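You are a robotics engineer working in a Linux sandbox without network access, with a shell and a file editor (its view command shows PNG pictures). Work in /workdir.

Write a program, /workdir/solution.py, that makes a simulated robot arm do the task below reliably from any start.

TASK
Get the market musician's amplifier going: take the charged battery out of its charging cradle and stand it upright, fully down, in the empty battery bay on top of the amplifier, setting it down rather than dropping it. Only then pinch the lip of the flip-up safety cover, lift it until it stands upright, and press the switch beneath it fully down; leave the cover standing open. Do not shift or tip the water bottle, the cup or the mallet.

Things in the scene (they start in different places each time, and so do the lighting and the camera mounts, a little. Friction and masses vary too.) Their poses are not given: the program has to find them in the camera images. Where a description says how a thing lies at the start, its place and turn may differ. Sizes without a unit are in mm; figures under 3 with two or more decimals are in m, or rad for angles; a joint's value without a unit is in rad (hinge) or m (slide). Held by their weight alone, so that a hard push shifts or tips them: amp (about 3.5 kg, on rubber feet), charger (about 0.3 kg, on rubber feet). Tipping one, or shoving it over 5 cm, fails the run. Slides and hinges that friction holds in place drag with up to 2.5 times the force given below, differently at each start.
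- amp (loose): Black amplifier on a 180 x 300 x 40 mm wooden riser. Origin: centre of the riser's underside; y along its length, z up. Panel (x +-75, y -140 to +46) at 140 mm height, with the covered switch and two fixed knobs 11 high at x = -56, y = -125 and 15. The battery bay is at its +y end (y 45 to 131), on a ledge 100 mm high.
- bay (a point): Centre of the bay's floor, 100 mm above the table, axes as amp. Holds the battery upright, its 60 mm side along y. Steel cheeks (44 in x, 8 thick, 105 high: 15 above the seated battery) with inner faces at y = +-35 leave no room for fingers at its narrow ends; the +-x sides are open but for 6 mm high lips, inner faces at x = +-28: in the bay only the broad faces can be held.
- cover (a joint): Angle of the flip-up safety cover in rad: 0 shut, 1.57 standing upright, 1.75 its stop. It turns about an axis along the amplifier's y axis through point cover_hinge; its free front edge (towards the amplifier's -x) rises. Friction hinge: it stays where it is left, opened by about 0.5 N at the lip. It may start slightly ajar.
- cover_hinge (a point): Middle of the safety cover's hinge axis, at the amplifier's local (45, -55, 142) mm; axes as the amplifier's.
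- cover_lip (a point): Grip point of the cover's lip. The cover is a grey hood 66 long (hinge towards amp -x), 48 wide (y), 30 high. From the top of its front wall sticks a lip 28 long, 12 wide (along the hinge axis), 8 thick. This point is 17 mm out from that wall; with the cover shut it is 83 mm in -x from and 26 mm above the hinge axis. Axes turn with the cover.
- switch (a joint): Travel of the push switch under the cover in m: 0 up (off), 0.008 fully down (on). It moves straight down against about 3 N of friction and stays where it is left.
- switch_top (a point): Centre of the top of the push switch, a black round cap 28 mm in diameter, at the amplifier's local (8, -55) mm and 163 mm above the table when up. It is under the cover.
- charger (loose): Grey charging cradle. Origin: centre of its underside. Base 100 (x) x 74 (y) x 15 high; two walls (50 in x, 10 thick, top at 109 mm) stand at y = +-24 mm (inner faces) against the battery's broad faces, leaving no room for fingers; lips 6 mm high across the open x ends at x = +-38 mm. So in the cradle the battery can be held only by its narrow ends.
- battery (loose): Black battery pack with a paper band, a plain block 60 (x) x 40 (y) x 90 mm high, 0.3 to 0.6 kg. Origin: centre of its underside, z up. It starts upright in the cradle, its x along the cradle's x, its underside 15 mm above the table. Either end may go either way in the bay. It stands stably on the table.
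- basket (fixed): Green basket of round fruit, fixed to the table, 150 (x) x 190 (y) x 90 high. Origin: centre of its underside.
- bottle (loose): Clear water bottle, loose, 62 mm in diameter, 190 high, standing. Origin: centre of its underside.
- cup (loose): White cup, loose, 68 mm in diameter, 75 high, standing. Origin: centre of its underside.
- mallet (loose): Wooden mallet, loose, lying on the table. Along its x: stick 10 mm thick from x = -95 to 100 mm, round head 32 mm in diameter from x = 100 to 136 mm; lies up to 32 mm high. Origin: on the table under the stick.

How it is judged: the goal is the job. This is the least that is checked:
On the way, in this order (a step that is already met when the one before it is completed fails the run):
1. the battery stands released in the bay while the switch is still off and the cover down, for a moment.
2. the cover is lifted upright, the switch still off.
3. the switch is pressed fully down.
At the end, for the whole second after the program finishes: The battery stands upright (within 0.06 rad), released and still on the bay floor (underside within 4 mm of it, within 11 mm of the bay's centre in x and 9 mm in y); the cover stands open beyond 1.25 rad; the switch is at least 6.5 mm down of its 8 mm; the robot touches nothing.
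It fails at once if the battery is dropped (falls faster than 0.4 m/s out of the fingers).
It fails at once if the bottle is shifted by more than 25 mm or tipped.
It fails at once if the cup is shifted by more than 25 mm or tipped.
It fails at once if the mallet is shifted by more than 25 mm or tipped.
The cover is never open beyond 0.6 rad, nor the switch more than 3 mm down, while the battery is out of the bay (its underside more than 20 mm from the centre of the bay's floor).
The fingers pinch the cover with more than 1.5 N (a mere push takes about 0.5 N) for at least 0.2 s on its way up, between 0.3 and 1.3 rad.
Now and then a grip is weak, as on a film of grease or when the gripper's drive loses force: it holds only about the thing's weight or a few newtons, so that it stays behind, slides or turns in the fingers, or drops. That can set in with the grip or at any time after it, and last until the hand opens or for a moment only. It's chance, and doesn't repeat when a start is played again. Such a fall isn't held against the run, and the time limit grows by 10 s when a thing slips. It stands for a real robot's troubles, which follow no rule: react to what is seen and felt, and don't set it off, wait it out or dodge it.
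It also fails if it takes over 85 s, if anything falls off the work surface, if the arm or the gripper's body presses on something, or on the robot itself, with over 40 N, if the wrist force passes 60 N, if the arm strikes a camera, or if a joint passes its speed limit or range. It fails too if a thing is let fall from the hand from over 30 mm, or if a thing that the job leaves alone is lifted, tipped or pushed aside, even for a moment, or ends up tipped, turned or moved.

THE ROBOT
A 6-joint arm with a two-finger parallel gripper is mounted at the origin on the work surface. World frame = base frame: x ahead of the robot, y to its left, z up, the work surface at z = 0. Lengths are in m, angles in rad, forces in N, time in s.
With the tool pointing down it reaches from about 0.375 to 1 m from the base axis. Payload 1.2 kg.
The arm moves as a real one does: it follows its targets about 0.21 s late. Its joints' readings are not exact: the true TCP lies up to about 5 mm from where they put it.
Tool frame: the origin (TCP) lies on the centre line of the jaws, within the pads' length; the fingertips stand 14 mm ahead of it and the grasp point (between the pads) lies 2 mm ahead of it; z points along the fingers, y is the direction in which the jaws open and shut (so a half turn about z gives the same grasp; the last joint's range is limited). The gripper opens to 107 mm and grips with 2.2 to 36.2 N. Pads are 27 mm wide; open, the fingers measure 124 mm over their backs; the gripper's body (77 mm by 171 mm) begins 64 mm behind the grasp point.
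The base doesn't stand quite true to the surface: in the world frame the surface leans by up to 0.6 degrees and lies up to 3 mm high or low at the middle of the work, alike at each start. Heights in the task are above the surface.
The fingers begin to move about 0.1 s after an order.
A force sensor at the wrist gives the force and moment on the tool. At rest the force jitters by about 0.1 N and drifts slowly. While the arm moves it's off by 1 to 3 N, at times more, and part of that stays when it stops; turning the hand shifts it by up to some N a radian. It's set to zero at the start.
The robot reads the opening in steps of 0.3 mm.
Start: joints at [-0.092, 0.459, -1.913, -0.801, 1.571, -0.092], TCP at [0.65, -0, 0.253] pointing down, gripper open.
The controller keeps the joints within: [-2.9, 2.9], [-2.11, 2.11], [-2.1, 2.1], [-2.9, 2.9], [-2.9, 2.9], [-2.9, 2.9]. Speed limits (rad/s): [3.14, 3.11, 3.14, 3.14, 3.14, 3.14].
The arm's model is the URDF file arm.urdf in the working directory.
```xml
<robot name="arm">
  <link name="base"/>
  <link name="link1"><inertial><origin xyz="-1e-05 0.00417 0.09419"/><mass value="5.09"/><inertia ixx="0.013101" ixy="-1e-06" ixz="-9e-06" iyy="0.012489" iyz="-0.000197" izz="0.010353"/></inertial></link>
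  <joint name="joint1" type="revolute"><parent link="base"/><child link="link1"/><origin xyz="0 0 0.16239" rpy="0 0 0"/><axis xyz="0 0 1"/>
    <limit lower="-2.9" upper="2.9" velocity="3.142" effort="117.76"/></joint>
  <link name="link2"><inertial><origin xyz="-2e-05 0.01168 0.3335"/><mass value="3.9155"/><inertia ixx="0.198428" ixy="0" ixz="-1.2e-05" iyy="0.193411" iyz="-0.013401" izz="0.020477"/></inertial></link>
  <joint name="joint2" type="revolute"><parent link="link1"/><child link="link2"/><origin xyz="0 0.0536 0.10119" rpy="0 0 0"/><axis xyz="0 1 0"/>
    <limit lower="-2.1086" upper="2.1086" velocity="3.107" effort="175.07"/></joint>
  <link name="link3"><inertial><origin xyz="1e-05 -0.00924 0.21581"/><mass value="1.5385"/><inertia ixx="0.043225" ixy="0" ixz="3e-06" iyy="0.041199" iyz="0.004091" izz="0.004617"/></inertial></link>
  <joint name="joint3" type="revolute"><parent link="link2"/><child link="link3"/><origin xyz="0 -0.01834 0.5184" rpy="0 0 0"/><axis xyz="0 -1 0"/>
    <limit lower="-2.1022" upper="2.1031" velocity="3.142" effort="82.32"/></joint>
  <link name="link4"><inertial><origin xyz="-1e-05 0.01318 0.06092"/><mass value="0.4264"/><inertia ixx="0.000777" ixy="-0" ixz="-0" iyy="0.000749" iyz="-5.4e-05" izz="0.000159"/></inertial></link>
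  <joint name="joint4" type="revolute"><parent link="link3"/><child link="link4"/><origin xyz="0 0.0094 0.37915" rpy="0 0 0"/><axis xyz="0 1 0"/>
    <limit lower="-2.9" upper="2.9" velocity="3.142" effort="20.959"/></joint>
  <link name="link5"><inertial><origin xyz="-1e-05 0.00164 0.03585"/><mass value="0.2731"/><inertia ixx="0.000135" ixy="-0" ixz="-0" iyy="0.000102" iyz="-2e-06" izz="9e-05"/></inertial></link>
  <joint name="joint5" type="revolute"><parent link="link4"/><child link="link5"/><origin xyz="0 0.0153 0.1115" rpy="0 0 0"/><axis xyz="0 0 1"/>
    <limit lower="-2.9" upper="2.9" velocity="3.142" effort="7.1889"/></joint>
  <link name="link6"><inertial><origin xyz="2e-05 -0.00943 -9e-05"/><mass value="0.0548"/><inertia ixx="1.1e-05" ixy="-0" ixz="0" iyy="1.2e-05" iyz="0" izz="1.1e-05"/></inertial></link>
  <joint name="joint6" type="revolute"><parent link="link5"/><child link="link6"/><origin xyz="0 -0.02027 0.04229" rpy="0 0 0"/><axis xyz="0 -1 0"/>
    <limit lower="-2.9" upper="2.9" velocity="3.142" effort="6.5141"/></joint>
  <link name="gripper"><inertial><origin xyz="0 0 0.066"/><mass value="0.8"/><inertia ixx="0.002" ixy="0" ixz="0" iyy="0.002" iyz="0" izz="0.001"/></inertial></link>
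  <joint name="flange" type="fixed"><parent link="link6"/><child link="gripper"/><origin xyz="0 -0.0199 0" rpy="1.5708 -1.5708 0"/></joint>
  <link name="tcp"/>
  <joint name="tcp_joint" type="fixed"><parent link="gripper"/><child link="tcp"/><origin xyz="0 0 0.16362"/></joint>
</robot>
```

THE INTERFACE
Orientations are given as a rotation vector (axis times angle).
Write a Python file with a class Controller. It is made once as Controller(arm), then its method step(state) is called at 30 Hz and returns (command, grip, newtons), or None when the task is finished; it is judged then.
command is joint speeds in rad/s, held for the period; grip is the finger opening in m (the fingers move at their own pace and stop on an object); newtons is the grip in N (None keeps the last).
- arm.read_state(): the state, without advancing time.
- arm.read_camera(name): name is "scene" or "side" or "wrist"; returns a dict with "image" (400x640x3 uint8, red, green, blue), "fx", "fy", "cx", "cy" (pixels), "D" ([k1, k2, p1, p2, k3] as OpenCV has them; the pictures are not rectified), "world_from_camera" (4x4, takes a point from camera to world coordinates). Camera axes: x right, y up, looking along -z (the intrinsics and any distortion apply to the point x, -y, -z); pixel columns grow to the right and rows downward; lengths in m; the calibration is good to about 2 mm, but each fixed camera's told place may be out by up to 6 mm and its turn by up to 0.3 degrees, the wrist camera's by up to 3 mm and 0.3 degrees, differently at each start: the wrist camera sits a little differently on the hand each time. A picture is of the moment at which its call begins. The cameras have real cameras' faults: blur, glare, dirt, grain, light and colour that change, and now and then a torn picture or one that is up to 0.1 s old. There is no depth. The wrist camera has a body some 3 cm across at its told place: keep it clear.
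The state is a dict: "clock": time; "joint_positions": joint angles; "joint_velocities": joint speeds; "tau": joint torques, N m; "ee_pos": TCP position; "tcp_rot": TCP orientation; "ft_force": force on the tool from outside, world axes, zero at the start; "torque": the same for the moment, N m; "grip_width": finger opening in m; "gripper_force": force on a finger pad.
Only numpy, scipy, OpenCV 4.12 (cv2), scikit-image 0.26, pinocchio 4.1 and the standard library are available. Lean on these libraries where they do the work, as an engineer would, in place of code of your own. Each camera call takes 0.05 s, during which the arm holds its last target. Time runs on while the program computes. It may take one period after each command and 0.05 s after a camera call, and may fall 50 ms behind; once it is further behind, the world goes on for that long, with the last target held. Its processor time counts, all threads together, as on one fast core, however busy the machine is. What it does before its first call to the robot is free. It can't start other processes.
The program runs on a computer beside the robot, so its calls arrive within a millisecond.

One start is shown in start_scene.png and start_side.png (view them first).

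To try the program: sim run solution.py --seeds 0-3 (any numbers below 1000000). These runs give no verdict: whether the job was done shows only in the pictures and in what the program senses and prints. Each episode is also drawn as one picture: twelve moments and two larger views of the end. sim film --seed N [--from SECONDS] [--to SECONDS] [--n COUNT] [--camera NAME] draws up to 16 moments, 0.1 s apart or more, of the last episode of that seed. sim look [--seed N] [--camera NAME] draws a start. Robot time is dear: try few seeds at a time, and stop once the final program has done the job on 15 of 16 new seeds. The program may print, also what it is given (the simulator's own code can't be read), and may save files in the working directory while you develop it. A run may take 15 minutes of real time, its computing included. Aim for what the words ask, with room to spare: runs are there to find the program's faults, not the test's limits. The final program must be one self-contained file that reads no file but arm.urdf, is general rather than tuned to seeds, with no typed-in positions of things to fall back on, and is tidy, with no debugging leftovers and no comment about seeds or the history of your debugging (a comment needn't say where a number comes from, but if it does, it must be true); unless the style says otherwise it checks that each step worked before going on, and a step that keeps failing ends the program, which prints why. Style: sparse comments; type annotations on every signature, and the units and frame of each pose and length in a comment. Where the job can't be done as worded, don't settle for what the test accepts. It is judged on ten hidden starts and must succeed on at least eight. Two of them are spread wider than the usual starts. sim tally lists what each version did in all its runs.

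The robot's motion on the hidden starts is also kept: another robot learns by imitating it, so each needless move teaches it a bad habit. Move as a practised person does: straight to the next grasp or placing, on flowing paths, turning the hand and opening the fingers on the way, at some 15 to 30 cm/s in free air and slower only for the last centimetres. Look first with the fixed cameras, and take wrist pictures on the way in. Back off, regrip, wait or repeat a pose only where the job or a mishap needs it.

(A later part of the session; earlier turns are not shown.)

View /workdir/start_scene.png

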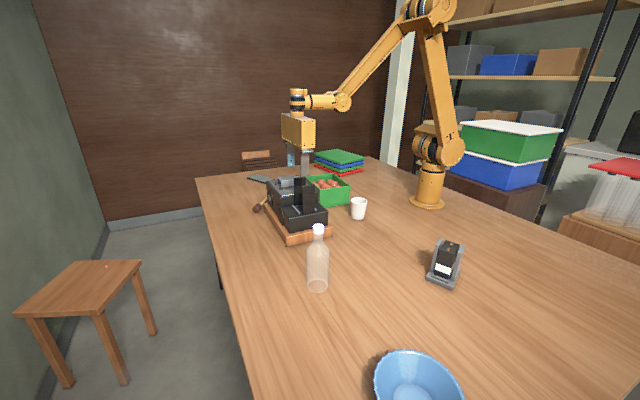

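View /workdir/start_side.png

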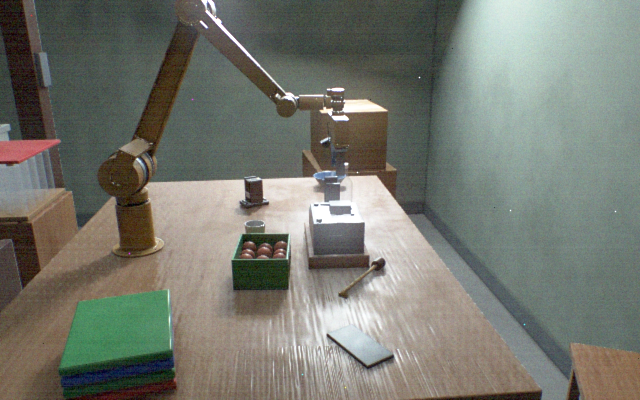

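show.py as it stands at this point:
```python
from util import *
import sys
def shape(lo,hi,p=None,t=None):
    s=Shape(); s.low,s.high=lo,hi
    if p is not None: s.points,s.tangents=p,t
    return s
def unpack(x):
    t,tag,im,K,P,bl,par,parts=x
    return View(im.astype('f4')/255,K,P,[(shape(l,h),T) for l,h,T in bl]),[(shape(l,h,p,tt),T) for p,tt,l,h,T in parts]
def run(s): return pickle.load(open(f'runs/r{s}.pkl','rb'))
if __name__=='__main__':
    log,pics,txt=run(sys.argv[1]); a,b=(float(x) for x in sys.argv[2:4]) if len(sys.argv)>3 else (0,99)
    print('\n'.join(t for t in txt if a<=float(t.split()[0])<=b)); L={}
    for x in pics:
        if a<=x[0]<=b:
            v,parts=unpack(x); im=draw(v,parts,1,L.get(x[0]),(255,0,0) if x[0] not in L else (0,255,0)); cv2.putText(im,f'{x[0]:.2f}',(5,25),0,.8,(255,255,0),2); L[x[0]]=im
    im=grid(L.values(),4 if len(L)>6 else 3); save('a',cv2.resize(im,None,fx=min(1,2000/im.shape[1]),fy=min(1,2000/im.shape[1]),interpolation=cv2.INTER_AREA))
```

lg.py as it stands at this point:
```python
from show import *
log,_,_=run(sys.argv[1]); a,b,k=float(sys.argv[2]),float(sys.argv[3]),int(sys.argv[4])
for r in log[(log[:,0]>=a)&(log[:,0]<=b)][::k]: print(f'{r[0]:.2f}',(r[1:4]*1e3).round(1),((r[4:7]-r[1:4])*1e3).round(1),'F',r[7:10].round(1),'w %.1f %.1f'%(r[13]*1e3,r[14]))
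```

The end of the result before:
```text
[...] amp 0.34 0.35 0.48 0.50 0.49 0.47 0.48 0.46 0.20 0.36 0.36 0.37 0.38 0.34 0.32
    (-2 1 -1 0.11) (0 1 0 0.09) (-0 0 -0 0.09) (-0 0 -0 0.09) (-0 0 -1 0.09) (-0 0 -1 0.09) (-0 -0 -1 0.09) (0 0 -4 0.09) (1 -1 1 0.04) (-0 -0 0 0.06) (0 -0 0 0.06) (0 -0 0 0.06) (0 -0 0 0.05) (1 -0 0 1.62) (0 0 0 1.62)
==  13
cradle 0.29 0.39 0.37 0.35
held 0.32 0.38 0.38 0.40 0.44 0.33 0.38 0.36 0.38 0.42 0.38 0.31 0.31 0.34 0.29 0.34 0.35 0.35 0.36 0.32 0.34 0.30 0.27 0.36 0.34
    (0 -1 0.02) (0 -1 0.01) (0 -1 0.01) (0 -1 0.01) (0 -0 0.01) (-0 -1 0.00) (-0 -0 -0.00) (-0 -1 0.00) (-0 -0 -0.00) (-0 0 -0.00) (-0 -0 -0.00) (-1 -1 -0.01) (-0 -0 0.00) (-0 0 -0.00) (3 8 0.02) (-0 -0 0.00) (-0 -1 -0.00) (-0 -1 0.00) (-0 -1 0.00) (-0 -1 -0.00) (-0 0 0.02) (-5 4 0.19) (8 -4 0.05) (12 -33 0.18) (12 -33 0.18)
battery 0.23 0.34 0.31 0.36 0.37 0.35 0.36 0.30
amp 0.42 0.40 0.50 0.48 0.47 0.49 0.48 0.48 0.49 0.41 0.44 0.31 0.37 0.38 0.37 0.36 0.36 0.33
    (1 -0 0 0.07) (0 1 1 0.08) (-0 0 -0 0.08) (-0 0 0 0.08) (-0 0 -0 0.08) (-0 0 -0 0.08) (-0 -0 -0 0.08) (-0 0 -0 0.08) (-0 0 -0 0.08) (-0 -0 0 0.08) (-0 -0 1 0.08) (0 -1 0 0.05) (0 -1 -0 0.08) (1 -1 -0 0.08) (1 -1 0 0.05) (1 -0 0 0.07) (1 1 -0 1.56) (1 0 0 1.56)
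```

```bash
cd /workdir; python show.py 13 14.5 22 | cut -c1-200; python lg.py 13 18.5 20.6 3
```

View /workdir/pics/a.png

```text
14.50 held [-0.0004  0.0003 -0.0007  0.0005] sup 0.35 n 123 @ [0.6889 0.159  0.2747]
14.50 amp [ 0.6748  0.0713 -0.0018 -0.1505  0.0023 -0.0026  0.0838] sup 0.49 n 191 @ [0.6889 0.159  0.2747]
14.75 held [-0.0004  0.0004 -0.0006  0.0007] sup 0.36 n 123 @ [0.6889 0.159  0.265 ]
14.75 amp [ 0.6749  0.0712 -0.002  -0.1506  0.0025 -0.0031  0.0838] sup 0.48 n 182 @ [0.6889 0.159  0.265 ]
15.00 held [-0.0005  0.0004 -0.0008 -0.0007] sup 0.32 n 123 @ [0.689  0.159  0.2497]
15.00 amp [ 0.675   0.0715 -0.002  -0.1508  0.0021 -0.0021  0.0838] sup 0.48 n 174 @ [0.689  0.159  0.2497]
15.25 held [-0.0003  0.0005  0.0004  0.0201] sup 0.34 n 122 @ [0.689  0.1588 0.2285]
15.25 amp [ 0.6751  0.0713 -0.002  -0.1512  0.0026 -0.003   0.0838] sup 0.49 n 167 @ [0.689  0.1588 0.2285]
16.40 lower True -0.4
16.40 held [-0.0051  0.0005  0.0044  0.1903] sup 0.30 n 111 @ [0.69   0.1585 0.1659]
16.65 battery [ 0.6924  0.1768  0.1038 -1.7176  0.0003 -0.014 ] sup 0.31 n 117 @ [0.6898 0.1585 0.1658]
16.65 seat [ 1.1 18.6  6.2] tilt 0.012
16.97 battery [ 0.6932  0.1828  0.1038 -1.7265 -0.008  -0.022 ] sup 0.36 n 148 @ [0.6898 0.1589 0.1689]
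17.28 battery [ 0.6921  0.1783  0.1025 -1.7244 -0.0134 -0.0342] sup 0.37 n 160 @ [0.692  0.166  0.1905]
17.60 battery [ 0.6911  0.1721  0.1033 -1.7112 -0.0265 -0.0341] sup 0.35 n 190 @ [0.6948 0.1763 0.2159]
17.92 battery [ 0.6922  0.1778  0.1012 -1.713   0.0022 -0.03  ] sup 0.36 n 211 @ [0.696  0.1788 0.2199]
18.23 battery [ 0.6907  0.1727  0.1023 -1.6994 -0.0221 -0.0407] sup 0.30 n 203 @ [0.6953 0.1787 0.1921]
19.35 held [ 0.0085 -0.0001 -0.0043  0.0479] sup 0.27 n 140 @ [0.6938 0.1784 0.191 ]
19.35 amp [ 0.6751  0.071  -0.0017 -0.1515  0.0023 -0.0054  0.0838] sup 0.41 n 168 @ [0.6938 0.1784 0.191 ]
19.60 held [ 0.0118  0.0002 -0.0329  0.1809] sup 0.36 n 161 @ [0.6947 0.178  0.2444]
19.60 amp [ 0.6749  0.0709 -0.0013 -0.1513  0.0013 -0.0039  0.0838] sup 0.44 n 195 @ [0.6947 0.178  0.2444]
20.40 lower True 16.7
20.40 held [ 0.0118  0.0001 -0.033   0.1807] sup 0.34 n 162 @ [0.6974 0.187  0.2168]
21.22 spot [0.6914 0.1605 0.099  1.4731 0.0095 0.0103] sup 0.40 n 175 @ [0.6973 0.1869 0.2395]
21.22 spot True [0.53 l0.27 [0.69 0.16 0.1  1.47 0.01 0.01]] [0.51 l0.28 [0.69 0.16 0.1  1.47 0.01 0.01]] [0.49 l0.36 [ 0.69  0.16  0.1  -1.66 -0.01 -0.02]] [0.28 l-0.15 [ 0.69  0.17  0.1  -1.65 -0.05
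18.52 [694.8 178.5 174. ] [-0.3 -0.1 -3.6] F [ 2.8  0.8 -0.7] w 106.6 0.0
18.62 [694.8 178.5 172.3] [-0.3 -0.1 -1.8] F [ 2.7  1.5 -0.1] w 99.7 0.0
18.72 [694.9 178.5 171.7] [-0.4 -0.1 -1.2] F [2.8 1.4 0.1] w 80.8 0.0
18.82 [694.9 178.5 171.4] [-0.4 -0.1 -1. ] F [2.6 1.4 0.1] w 59.8 0.0
18.92 [694.9 178.5 171.2] [-0.4 -0.1 -0.8] F [ 6.1  1.4 -0.1] w 39.9 36.1
19.02 [694.9 178.6 171.2] [-0.4 -0.1  2.8] F [2.2 1.5 1.4] w 39.9 35.8
19.12 [694.9 178.5 171.2] [-0.1 -0.1 16.7] F [4.1 1.8 0. ] w 39.9 35.9
19.22 [693.  178.2 172.7] [ 2.   0.1 39.7] F [ 2.9  1.  -4.6] w 39.9 35.8
19.32 [693.4 178.3 184.6] [ 1.6 -0.4 55.8] F [ 2.7  0.8 -2.8] w 39.9 35.8
19.47 [695.1 178.6 217.1] [-0.6 -1.7 51.4] F [ 1.8  1.2 -3.2] w 39.9 35.8
19.57 [694.9 178.3 237.4] [-2.  -4.9 49.5] F [ 1.7  1.  -3.4] w 39.9 35.8
19.77 [694.6 175.8 275.1] [  0.3   3.3 -33.2] F [ 2.2  1.2 -0.2] w 39.9 35.8
19.87 [695.7 176.4 268.6] [ -0.3   5.3 -33.1] F [ 2.5  1.2 -2.5] w 39.9 35.8
19.97 [694.4 177.6 249.3] [  1.7   8.2 -23.4] F [ 4.   2.7 -4.4] w 39.9 35.8
20.07 [694.6 180.3 236. ] [  2.2   9.  -18.7] F [ 1.4  1.5 -4. ] w 39.9 35.8
20.17 [695.6 184.3 226.9] [  1.5   7.  -15.1] F [ 0.9  0.8 -2.5] w 39.9 35.8
20.27 [696.2 186.6 218.6] [ 1.   5.2 -9.5] F [ 0.8 -5.4 -0.9] w 39.9 35.8
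20.37 [697.4 187.  216.7] [-0.8 -0.4  0.3] F [-18.5 -12.3  29.3] w 39.9 42.2
20.52 [697.1 186.7 217. ] [-0.5 -0.1 -0. ] F [-10.4  -5.9  16.8] w 39.9 39.4
```

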